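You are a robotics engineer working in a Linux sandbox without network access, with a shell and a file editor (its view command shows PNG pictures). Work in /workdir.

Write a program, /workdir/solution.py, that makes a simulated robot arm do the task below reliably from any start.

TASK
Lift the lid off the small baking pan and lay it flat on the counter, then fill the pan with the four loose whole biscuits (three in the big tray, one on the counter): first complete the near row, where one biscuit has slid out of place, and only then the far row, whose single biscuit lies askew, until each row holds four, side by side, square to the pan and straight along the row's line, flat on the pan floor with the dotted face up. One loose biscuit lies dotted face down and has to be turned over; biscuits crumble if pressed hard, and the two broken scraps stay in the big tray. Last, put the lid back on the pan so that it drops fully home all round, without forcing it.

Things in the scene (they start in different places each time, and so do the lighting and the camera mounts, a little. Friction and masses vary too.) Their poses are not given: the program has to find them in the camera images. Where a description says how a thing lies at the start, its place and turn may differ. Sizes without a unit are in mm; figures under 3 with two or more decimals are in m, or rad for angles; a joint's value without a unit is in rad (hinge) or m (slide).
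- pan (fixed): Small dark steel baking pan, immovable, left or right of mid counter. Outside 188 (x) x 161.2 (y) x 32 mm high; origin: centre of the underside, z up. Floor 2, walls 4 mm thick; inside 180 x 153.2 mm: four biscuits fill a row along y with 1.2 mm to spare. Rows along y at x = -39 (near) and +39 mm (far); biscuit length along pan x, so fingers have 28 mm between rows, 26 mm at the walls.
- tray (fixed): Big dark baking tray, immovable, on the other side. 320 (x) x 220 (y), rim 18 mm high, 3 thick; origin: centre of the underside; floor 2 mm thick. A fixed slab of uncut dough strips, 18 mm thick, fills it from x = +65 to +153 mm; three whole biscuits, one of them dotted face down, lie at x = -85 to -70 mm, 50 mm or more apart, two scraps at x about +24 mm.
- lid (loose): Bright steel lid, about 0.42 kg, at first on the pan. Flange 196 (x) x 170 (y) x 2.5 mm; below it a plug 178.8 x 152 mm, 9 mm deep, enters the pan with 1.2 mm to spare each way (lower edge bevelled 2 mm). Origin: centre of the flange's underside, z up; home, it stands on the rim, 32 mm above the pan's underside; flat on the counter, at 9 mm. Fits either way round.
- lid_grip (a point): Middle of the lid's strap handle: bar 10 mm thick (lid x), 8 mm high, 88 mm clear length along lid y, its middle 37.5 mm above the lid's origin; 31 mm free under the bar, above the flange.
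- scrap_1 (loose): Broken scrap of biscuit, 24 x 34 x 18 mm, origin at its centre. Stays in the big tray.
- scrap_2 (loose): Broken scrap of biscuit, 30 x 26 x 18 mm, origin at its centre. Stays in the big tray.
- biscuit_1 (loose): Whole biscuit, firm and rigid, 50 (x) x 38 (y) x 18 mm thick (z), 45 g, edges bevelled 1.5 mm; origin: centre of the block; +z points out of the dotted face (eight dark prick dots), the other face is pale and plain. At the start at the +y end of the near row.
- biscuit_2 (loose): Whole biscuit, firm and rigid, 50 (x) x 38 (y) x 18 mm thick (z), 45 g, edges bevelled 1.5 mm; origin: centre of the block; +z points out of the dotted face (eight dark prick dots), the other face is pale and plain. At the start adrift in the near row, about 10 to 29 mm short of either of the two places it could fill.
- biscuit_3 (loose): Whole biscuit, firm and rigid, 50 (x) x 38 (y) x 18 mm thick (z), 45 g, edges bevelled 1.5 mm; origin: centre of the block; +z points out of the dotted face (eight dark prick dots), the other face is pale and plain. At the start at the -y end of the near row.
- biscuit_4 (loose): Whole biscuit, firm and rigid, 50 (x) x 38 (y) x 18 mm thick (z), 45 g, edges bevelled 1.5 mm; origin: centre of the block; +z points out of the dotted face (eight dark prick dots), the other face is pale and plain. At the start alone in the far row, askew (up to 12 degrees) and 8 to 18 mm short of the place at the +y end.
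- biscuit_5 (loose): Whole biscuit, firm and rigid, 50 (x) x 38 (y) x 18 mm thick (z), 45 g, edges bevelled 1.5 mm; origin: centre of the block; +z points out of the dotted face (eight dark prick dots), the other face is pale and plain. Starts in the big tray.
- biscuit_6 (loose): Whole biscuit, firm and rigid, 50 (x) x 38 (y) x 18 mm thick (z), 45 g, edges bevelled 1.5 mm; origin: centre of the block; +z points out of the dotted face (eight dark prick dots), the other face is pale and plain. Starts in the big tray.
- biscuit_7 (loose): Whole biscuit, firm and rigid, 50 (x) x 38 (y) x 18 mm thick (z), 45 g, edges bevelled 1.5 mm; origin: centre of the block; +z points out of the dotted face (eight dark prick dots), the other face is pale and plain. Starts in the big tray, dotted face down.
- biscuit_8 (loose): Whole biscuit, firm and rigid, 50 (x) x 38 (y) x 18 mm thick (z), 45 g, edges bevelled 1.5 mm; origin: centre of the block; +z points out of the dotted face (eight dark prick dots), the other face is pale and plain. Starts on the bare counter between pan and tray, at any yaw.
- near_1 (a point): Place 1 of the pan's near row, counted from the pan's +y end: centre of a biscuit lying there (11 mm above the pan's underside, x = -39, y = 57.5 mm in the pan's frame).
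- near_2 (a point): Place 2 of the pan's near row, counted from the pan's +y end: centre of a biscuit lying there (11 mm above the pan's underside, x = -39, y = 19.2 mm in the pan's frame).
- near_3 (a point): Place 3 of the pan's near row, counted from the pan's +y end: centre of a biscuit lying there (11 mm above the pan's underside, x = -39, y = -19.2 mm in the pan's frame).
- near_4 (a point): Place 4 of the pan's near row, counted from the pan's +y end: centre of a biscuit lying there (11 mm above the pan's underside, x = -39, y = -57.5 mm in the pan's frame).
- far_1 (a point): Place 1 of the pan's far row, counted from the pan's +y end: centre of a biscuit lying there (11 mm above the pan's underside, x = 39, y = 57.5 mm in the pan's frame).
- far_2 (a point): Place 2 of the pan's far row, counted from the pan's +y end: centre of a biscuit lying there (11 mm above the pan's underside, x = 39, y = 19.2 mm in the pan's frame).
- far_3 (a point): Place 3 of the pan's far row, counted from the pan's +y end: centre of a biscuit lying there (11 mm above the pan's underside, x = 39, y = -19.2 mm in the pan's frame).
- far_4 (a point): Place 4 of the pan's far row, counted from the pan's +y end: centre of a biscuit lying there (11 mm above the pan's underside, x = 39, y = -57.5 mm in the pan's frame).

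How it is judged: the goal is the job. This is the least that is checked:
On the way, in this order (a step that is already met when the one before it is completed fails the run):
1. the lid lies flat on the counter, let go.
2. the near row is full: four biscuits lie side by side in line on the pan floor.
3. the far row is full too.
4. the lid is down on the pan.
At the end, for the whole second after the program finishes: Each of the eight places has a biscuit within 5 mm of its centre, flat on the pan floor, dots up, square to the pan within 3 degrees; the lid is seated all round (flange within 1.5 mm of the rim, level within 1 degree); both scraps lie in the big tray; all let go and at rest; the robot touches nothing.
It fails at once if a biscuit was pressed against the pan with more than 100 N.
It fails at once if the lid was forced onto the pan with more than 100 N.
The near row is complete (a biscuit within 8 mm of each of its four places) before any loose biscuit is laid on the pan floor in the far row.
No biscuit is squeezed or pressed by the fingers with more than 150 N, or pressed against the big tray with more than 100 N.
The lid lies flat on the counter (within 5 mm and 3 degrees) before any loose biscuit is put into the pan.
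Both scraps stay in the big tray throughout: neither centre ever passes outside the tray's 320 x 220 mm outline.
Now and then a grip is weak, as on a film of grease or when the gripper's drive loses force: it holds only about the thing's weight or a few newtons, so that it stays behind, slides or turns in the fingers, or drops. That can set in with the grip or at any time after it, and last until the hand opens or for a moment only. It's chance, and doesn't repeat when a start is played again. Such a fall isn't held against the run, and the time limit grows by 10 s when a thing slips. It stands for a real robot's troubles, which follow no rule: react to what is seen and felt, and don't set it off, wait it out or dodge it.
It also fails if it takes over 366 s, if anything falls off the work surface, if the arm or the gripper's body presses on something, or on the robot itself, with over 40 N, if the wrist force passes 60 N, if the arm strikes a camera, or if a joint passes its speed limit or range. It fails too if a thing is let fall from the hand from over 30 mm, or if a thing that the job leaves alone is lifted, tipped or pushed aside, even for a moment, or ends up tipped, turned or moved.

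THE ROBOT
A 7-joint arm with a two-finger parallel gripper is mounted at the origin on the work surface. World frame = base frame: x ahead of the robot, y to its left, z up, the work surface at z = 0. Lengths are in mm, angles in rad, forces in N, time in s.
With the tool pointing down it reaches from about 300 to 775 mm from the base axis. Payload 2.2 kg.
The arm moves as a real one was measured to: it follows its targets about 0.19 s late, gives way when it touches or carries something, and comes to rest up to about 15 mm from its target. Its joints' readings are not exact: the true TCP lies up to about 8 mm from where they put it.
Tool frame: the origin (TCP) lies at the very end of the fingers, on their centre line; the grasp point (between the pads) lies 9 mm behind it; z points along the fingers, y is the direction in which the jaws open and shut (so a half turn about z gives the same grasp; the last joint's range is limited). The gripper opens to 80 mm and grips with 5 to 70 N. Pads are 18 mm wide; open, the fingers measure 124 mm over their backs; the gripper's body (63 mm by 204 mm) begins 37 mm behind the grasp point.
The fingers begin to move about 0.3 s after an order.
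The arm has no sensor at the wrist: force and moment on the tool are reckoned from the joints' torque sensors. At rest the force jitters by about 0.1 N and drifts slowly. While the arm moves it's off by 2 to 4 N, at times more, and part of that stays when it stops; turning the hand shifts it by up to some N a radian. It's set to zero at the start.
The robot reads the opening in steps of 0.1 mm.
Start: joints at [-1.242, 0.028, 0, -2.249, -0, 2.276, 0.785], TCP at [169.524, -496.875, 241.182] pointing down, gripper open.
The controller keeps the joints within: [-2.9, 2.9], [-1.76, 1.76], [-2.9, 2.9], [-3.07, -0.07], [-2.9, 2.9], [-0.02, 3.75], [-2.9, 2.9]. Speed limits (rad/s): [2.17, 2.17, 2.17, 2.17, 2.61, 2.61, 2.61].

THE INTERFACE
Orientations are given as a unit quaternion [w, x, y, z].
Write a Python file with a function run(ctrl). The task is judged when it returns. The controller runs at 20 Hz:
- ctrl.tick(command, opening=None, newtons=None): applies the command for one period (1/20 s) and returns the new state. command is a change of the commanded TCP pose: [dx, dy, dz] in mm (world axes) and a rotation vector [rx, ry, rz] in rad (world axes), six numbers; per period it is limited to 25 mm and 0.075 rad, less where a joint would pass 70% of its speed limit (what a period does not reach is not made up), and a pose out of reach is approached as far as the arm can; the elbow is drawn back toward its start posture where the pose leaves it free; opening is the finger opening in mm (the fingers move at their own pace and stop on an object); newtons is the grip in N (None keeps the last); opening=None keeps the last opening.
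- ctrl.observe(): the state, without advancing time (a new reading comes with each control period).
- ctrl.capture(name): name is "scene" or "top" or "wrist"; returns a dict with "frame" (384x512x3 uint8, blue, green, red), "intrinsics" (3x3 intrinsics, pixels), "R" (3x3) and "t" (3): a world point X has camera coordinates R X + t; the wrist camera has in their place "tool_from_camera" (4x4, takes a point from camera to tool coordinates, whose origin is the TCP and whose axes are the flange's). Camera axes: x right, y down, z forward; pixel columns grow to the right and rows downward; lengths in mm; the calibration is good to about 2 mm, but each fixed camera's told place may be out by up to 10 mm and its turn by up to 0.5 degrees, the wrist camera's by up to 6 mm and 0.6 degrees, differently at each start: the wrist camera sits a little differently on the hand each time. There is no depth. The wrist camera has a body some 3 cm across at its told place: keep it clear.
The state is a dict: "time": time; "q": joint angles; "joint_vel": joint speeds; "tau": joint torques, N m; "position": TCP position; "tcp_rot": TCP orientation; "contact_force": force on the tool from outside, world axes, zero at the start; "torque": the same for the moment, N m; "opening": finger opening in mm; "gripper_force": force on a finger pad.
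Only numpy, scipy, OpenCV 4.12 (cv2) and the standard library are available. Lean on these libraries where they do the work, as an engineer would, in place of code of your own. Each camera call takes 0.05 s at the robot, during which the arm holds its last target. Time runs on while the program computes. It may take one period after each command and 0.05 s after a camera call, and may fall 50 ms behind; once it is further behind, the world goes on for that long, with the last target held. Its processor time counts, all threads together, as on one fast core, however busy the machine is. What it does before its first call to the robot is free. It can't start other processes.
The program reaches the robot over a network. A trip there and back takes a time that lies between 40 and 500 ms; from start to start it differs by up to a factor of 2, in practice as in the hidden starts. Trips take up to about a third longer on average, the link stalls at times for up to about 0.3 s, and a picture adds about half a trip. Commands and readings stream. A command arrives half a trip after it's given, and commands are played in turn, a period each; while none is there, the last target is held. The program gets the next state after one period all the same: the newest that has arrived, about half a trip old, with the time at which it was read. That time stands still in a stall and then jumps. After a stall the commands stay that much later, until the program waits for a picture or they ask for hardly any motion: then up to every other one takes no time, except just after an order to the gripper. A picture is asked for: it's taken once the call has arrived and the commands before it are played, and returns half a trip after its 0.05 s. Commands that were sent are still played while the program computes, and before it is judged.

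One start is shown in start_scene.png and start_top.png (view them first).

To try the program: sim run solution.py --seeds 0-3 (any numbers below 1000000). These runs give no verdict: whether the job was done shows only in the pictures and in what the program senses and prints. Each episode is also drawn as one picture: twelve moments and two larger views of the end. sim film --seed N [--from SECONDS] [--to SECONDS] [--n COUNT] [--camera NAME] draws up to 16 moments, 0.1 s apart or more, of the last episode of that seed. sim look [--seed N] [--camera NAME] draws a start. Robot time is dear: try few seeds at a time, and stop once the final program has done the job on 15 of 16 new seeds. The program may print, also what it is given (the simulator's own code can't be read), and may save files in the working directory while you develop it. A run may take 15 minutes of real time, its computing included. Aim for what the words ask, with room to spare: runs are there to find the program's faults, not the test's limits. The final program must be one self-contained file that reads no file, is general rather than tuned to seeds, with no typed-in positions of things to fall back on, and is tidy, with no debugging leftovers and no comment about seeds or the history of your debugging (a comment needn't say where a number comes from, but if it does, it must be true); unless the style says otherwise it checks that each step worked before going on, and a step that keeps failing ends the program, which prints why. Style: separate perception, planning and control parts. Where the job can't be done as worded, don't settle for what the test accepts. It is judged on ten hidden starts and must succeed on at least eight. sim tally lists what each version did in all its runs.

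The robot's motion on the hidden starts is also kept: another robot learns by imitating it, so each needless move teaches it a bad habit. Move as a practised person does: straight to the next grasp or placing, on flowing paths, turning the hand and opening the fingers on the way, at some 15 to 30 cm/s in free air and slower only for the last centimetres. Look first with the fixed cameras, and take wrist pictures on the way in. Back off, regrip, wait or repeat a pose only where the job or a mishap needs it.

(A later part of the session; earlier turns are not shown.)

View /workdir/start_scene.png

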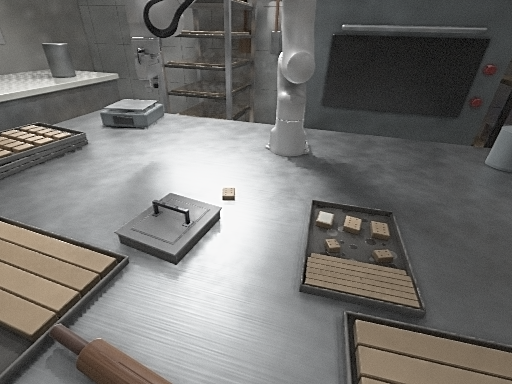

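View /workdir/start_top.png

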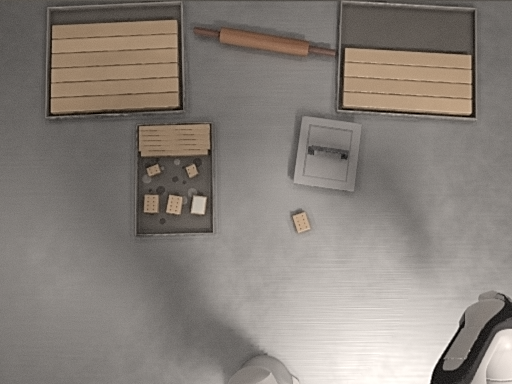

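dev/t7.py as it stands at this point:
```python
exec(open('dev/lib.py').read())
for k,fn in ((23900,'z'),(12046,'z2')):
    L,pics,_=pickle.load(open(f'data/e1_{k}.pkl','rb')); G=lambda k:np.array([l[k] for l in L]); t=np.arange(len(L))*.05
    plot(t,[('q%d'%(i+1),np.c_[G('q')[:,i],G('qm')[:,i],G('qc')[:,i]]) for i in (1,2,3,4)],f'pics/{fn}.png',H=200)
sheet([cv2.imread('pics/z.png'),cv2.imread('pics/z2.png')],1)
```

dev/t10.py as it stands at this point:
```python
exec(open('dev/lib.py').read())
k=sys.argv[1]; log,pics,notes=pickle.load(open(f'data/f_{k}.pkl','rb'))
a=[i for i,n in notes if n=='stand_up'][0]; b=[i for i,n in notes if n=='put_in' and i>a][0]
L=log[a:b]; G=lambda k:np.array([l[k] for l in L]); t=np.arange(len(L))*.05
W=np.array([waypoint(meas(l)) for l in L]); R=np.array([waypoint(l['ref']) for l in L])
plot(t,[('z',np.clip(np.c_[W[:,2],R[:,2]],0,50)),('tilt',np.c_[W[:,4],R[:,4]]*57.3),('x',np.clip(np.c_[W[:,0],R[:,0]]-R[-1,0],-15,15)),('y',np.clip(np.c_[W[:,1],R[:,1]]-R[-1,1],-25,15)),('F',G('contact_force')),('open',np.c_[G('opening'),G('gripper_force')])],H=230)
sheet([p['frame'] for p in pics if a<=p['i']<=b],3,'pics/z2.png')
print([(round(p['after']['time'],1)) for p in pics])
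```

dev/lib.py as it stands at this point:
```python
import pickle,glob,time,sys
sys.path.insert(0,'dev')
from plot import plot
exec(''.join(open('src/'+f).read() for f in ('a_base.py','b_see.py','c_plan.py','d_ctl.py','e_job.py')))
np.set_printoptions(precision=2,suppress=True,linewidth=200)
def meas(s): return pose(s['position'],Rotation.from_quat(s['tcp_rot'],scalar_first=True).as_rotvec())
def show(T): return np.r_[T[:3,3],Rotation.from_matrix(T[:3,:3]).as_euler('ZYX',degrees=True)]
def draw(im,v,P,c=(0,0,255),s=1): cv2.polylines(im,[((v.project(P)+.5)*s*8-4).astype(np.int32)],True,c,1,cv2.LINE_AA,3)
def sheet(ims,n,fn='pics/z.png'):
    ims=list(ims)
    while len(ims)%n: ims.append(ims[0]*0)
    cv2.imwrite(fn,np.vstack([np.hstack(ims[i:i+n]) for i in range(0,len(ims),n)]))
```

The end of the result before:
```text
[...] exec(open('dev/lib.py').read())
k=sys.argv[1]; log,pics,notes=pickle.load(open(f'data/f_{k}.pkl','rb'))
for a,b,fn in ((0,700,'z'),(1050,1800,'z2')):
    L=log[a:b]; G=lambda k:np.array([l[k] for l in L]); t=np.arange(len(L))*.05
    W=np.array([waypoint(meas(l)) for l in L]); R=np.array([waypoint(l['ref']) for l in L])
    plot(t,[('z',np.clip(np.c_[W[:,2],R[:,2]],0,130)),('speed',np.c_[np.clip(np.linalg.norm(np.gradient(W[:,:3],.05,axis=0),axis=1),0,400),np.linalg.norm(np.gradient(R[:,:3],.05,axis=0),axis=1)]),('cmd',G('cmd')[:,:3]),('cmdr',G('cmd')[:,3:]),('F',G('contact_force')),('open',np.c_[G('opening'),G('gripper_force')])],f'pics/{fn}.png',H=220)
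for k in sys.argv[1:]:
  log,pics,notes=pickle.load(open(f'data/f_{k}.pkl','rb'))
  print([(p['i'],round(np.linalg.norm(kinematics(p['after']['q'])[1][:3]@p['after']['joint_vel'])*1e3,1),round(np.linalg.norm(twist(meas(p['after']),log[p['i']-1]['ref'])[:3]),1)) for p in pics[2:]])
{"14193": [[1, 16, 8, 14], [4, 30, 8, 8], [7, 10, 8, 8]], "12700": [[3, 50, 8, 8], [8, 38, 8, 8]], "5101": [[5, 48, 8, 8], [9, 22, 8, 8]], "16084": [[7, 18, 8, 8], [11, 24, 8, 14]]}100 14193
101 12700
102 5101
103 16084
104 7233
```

```bash
cd /workdir && cat > dev/t20.py <<'E'
exec(open('dev/lib.py').read())
k=sys.argv[1]; log,pics,notes=pickle.load(open(f'data/f_{k}.pkl','rb'))
print([(i,round(log[min(i,len(log)-1)]['time'],1),n) for i,n in notes if 'lid' in n or 'gap' in n])
a=[i for i,n in notes if n=='seat_lid'][0]-30
L=log[a:a+int(sys.argv[2])]; G=lambda k:np.array([l[k] for l in L]); t=G('time')
W=np.array([waypoint(meas(l)) for l in L]); R=np.array([waypoint(l['ref']) for l in L])
f=W[-1]
plot(t,[('z',np.clip(np.c_[W[:,2],R[:,2]],40,130)),('xy',np.clip(np.c_[W[:,:2]-f[:2],R[:,:2]-f[:2]],-6,6)),('ang',np.clip(57*np.c_[W[:,3:]-[f[3],0,0],R[:,3:]-[f[3],0,0]],-3,3)),('F',G('contact_force')),('M',G('torque')),('open',np.c_[G('opening'),G('gripper_force')])],H=220,fn='pics/z.png') if 0 else plot(t,[('z',np.clip(np.c_[W[:,2],R[:,2]],40,130)),('xy',np.clip(np.c_[W[:,:2]-f[:2],R[:,:2]-f[:2]],-6,6)),('ang',np.clip(57*np.c_[W[:,3:]-[f[3],0,0],R[:,3:]-[f[3],0,0]],-3,3)),('F',G('contact_force')),('M',G('torque')),('open',np.c_[G('opening'),G('gripper_force')])],'pics/z.png',H=220)
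sheet([p['frame'] for p in pics if p['i']>a-60][:9],3,'pics/z2.png')
E
python3 dev/t20.py 14193 600
```

View /workdir/pics/z.png

View /workdir/pics/z2.png

```text
[(68, 5.0, 'take_lid'), (148, 8.9, 'recover_lid'), (194, 14.6, 'take_lid'), (648, 38.9, 'lower_into_gap'), (1827, 103.7, 'lower_into_gap'), (1939, 110.4, 'take_lid'), (1978, 112.4, 'seat_lid'), (2023, 115.2, 'lower_into_gap'), (2106, 120.0, 'lower_into_gap'), (2184, 124.5, 'lower_into_gap'), (2262, 128.9, 'lower_into_gap'), (2342, 133.5, 'lower_into_gap'), (2428, 138.1, 'lower_into_gap')]
```

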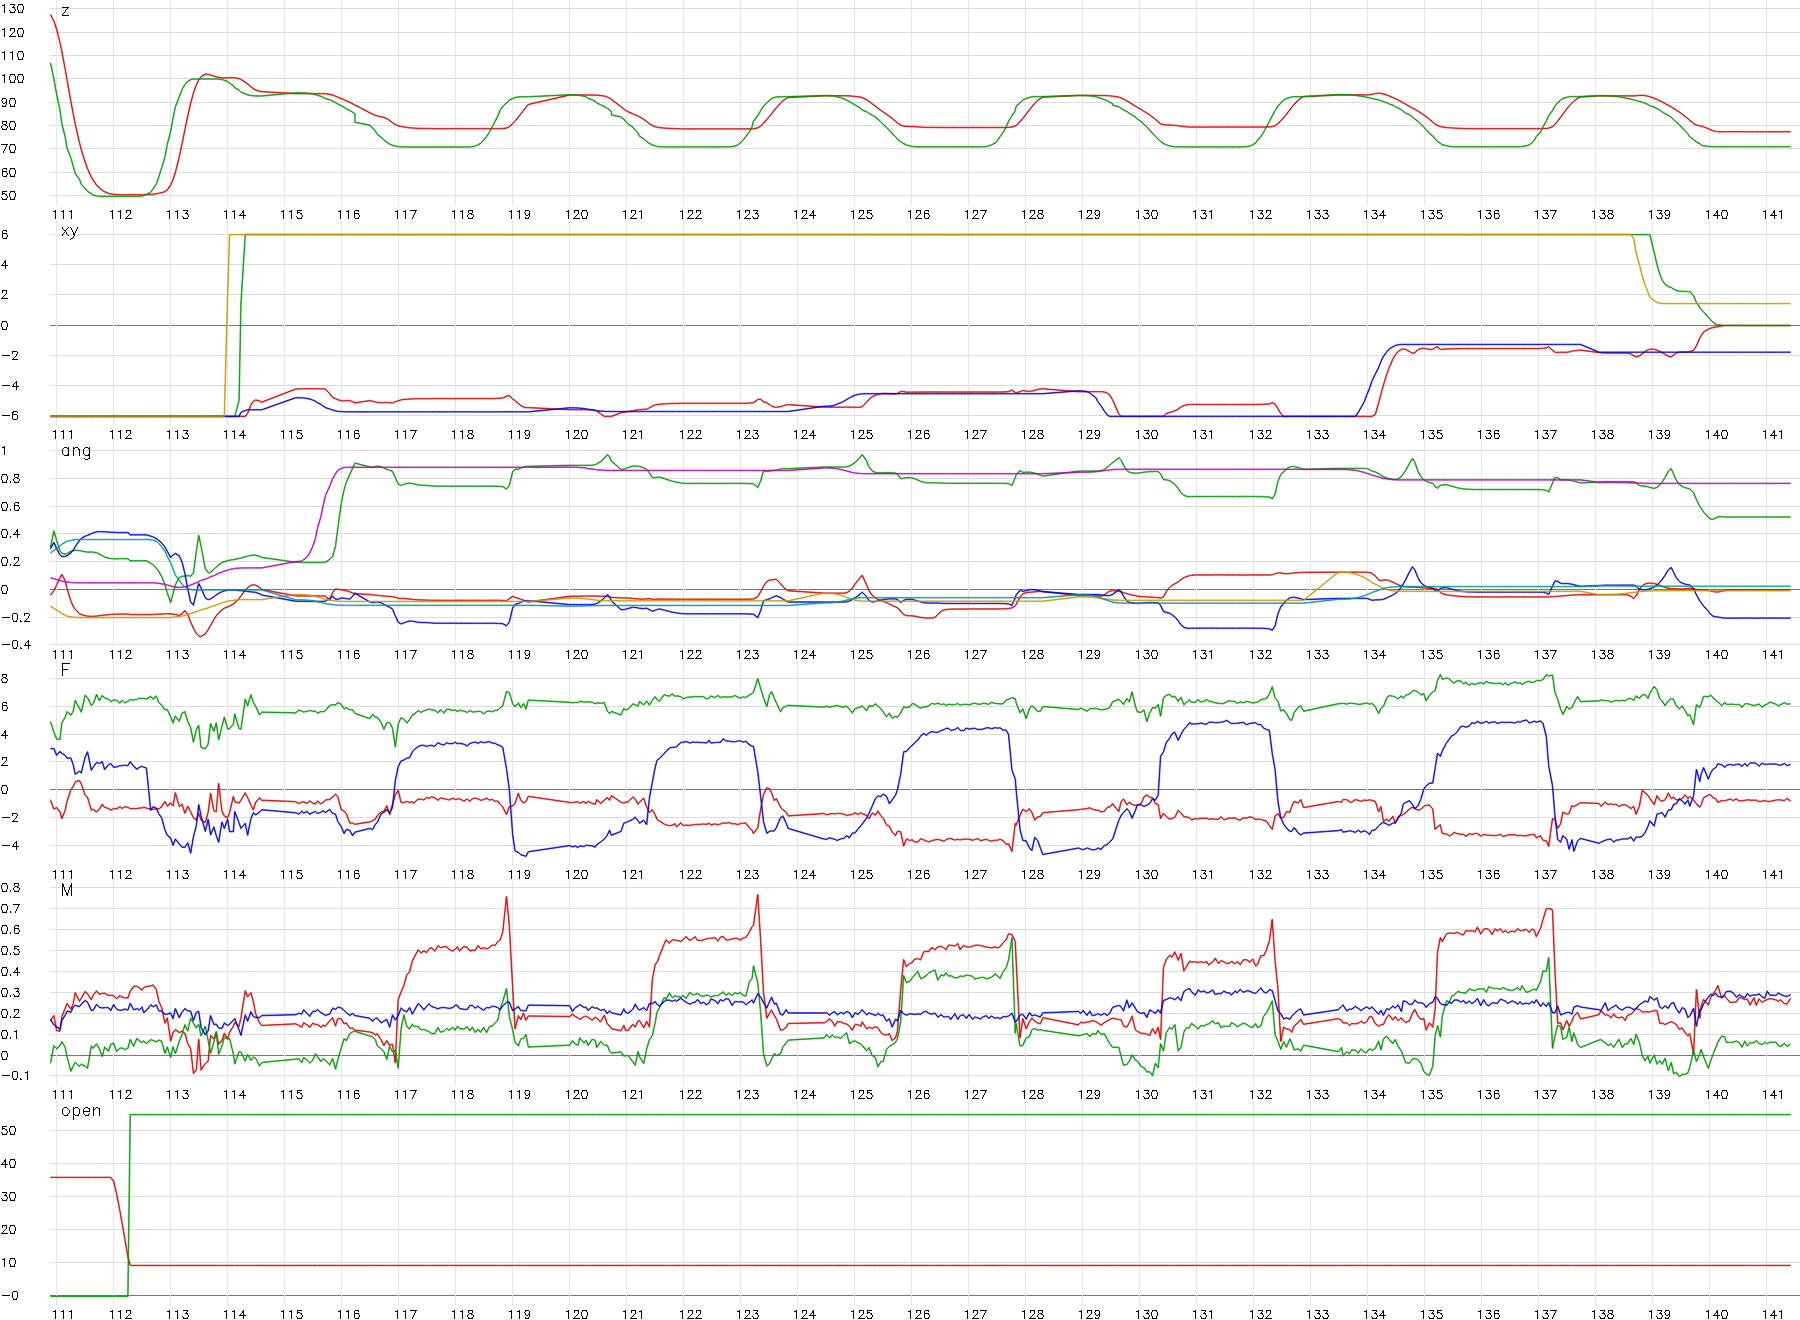

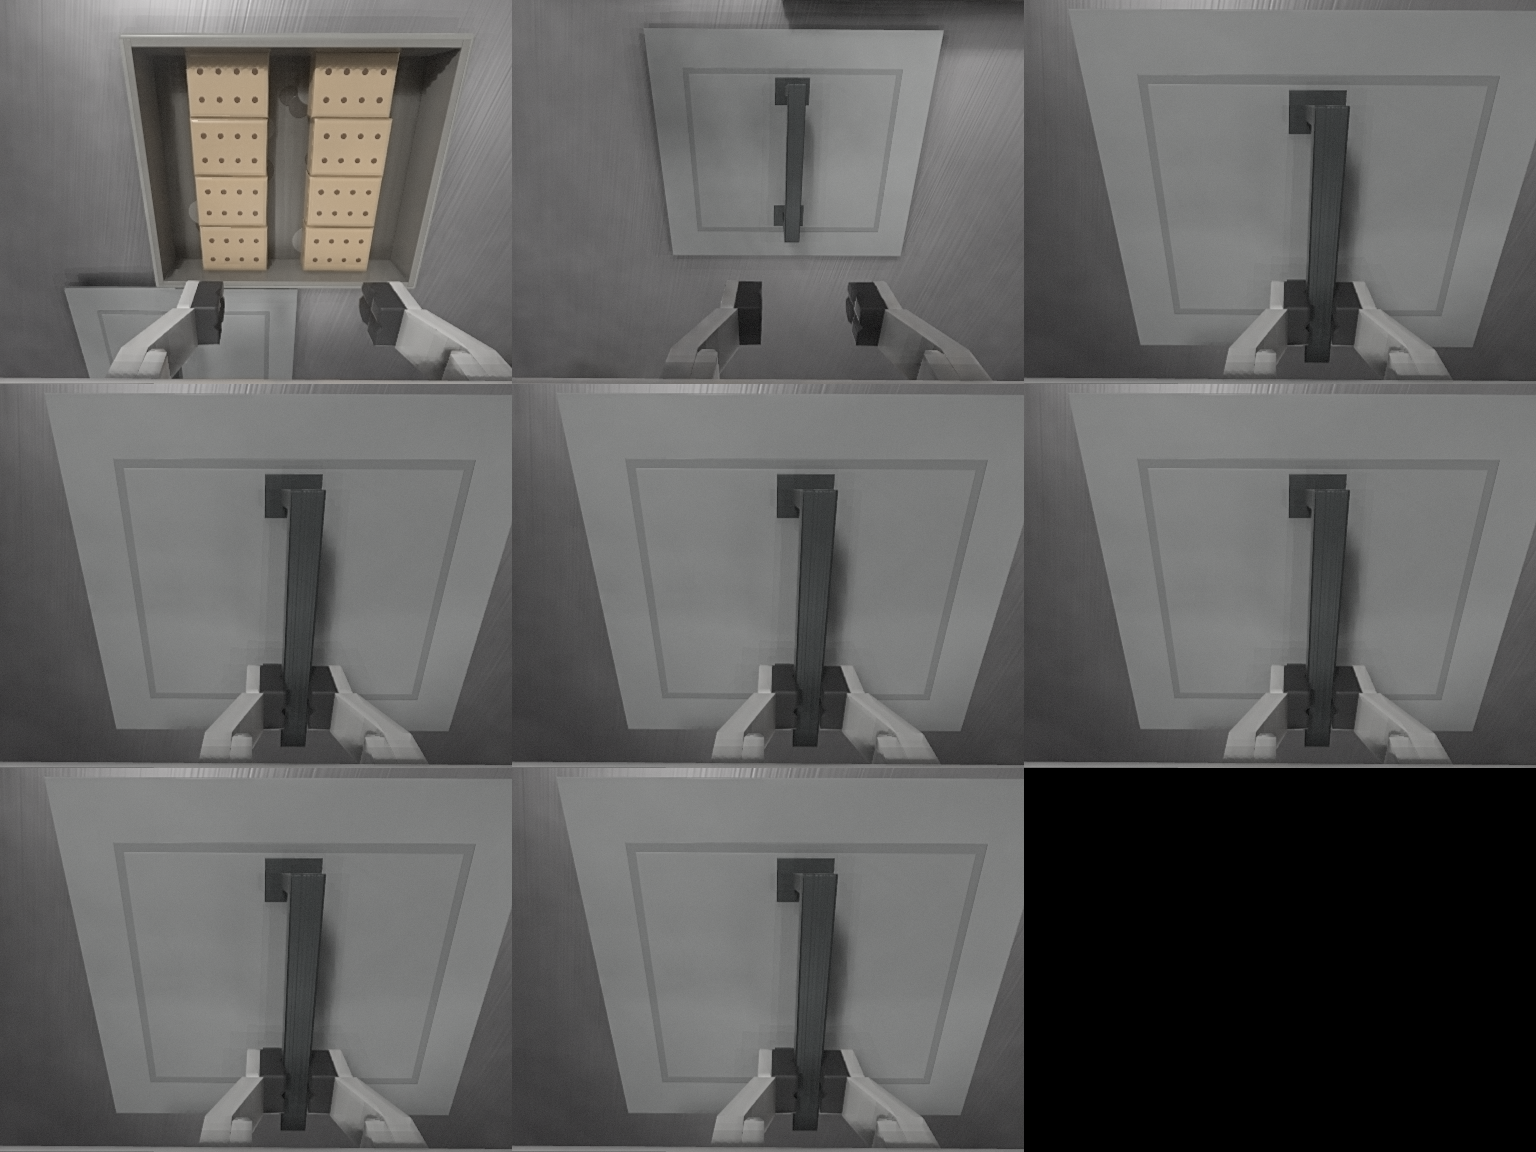

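```bash
cd /workdir && cat > dev/t21.py <<'E'
exec(open('dev/lib.py').read())
k=sys.argv[1]; log,pics,notes=pickle.load(open(f'data/f_{k}.pkl','rb'))
mount,_=calibrate_mount(pics[1],80.0)
def V(p,m): return wrist_view(p,meas(p['after']),m,p['after']['opening'])
top=fixed_view(pics[0]); rough,_=search_lid(top, level(530,0,PAN_RIM), (180, 440), np.arange(-30, 30.1, 4) * DEG)
v=V(pics[2],mount); lid=find_lid(v,rough,40,6*DEG); print('first',show(lid)); m=levelled_mount(mount,v.tool,lid)
lid=fit_lid(V(pics[2],m),flattened(lid)); print(show(lid[0]),lid[1]); lid=lid[0]
a=[i for i,n in notes if n=='seat_lid'][0]
P=[p for p in pics if p['i']>a]
pre=[p for p in pics if p['i']<a]
v=V(pre[-2],m); pan=fit_pan(v,flattened(lid)@level(0,0,-32)); print('pan',show(pan))
v=V(pre[-1],m); l=find_lid(v,handy(level(*waypoint(meas(log[a]))[:2],pan[2,3]+9,yaw_of(pan))),15,3*DEG); print('counter',show(l),fit_lid(v,l)[1])
held=as_gripped(meas(log[a]),l,0); print('held0',show(held))
ims=[]
for p in P:
    v=V(p,m); r,s=search_lid(v,v.tool@held,(10,10),[0]); f,sh=fit_lid(v,v.tool@held); f2,sh2=fit_lid(v,r)
    print('rough',show(inverse(v.tool)@r)[:3],'direct',show(inverse(v.tool)@f),round(sh,2),'via',show(inverse(v.tool)@f2),round(sh2,2))
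    im=cv2.resize(p['frame'],None,fx=2,fy=2,interpolation=cv2.INTER_CUBIC)
    for h,z in ((LID,LID_TOP),(GROOVE_OUTSIDE,GROOVE_Z),(GROOVE_INSIDE,GROOVE_Z)): draw(im,v,apply(f,rectangle(h,z)),s=2)
    draw(im,v,apply(f,rectangle(HANDLE,HANDLE_TOP)),s=2)
    ims.append(im)
sheet(ims[:1],1)
E
python3 dev/t21.py 14193; python3 dev/t21.py 12700;python3 dev/t21.py 5101;python3 dev/t21.py 719; python3 dev/t21.py 14193 >/dev/null
```

View /workdir/pics/z.png

```text
first [ 461.82 -290.25   34.42   13.7     0.23   -1.58]
[ 461.54 -287.38   34.77   13.7     0.      0.  ] 0.973170731707317
pan [ 462.38 -285.61    3.39   13.74    0.      0.  ]
counter [ 421.5  -487.14   13.11   13.61    0.45    0.03] 0.9861751152073732
held0 [ 25.23  -0.56  28.56  90.    -0.   179.82]
rough [25.23 -0.56 28.56] direct [ 24.78   0.1   28.62  90.14   0.11 179.27] 0.96 via [ 24.78   0.1   28.62  90.14   0.11 179.27] 0.96
rough [25.23 -0.56 28.56] direct [ 24.77   0.08  28.63  90.15   0.1  179.25] 0.95 via [ 24.77   0.08  28.63  90.15   0.1  179.25] 0.95
rough [25.23 -0.56 28.56] direct [ 24.76   0.08  28.63  90.15   0.1  179.25] 0.95 via [ 24.76   0.08  28.63  90.15   0.1  179.25] 0.95
rough [25.23 -0.56 28.56] direct [ 24.76   0.09  28.62  90.14   0.09 179.25] 0.96 via [ 24.76   0.09  28.62  90.14   0.09 179.25] 0.96
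rough [25.23 -0.56 28.56] direct [ 24.77   0.09  28.62  90.15   0.09 179.25] 0.96 via [ 24.77   0.09  28.62  90.15   0.09 179.25] 0.96
rough [25.23 -0.56 28.56] direct [ 24.77   0.08  28.63  90.15   0.1  179.25] 0.96 via [ 24.77   0.08  28.63  90.15   0.1  179.25] 0.96
first [472.81 270.16  34.45  -5.11  -0.74   0.16]
[471.46 269.99  34.37  -5.11  -0.     0.  ] 0.9610705596107056
pan [471.84 269.73   3.38  -4.93   0.     0.  ]
counter [461.48 478.29  12.9   -5.22  -0.23  -0.06] 0.9563106796116505
held0 [   0.75   -0.7    28.48   90.     -0.   -179.97]
rough [ 0.75 -0.7  28.48] direct [   1.55    0.09   28.16   89.99    0.1  -179.93] 0.91 via [   1.55    0.09   28.16   89.99    0.1  -179.93] 0.91
rough [ 5.75 -5.7  28.47] direct [ -1.25  -2.09  27.47  89.96   0.15 178.13] 0.28 via [  5.71  -6.69  29.82  89.92  -0.11 178.54] 0.27
first [ 518.8  -176.23   34.77    1.89   -0.49   -1.28]
[ 517.83 -173.95   34.79    1.89   -0.02    0.01] 0.9338842975206612
pan [ 517.9  -173.25    3.19    1.96    0.      0.  ]
counter [ 518.39 -379.86   12.78    1.84    0.41   -0.3 ] 0.9285714285714286
held0 [ -1.28  -0.53  28.45  90.    -0.   179.9 ]
rough [ 1.22 -0.53 28.46] direct [  -0.69    0.09   28.23   89.97    0.   -179.95] 0.87 via [  -0.69    0.09   28.23   89.97    0.   -179.95] 0.87
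rough [ 1.22 -3.03 28.46] direct [ -3.86   1.53  26.18  88.77  -1.33 175.68] 0.34 via [  2.02   0.19  29.73  90.12  -1.94 179.84] 0.43
first [ 521.88 -326.28   35.36    8.05   -0.03   -1.44]
[ 521.46 -323.74   35.34    8.05    0.     -0.  ] 0.9661458333333334
pan [ 521.25 -323.88    3.78    7.58    0.      0.  ]
counter [ 311.48 -326.32   13.08    7.05    0.14    0.27] 0.9658536585365853
held0 [  -0.41   -1.23   27.2    90.      0.   -179.93]
rough [-0.41  1.27 27.2 ] direct [  -2.36    0.18   28.35   90.14    0.2  -179.73] 0.96 via [  -2.36    0.18   28.35   90.14    0.2  -179.73] 0.96
rough [ 4.59 -6.23 27.2 ] direct [ -1.3   -0.04  27.31  88.07  -0.27 176.71] 0.17 via [  3.05  -7.52  27.77  90.26   0.89 176.55] 0.25
rough [ 2.09 -3.73 27.2 ] direct [  1.8    1.4   26.45  89.83  -1.15 177.45] 0.22 via [  1.74  -0.87  27.07  90.09  -1.57 177.14] 0.23
```

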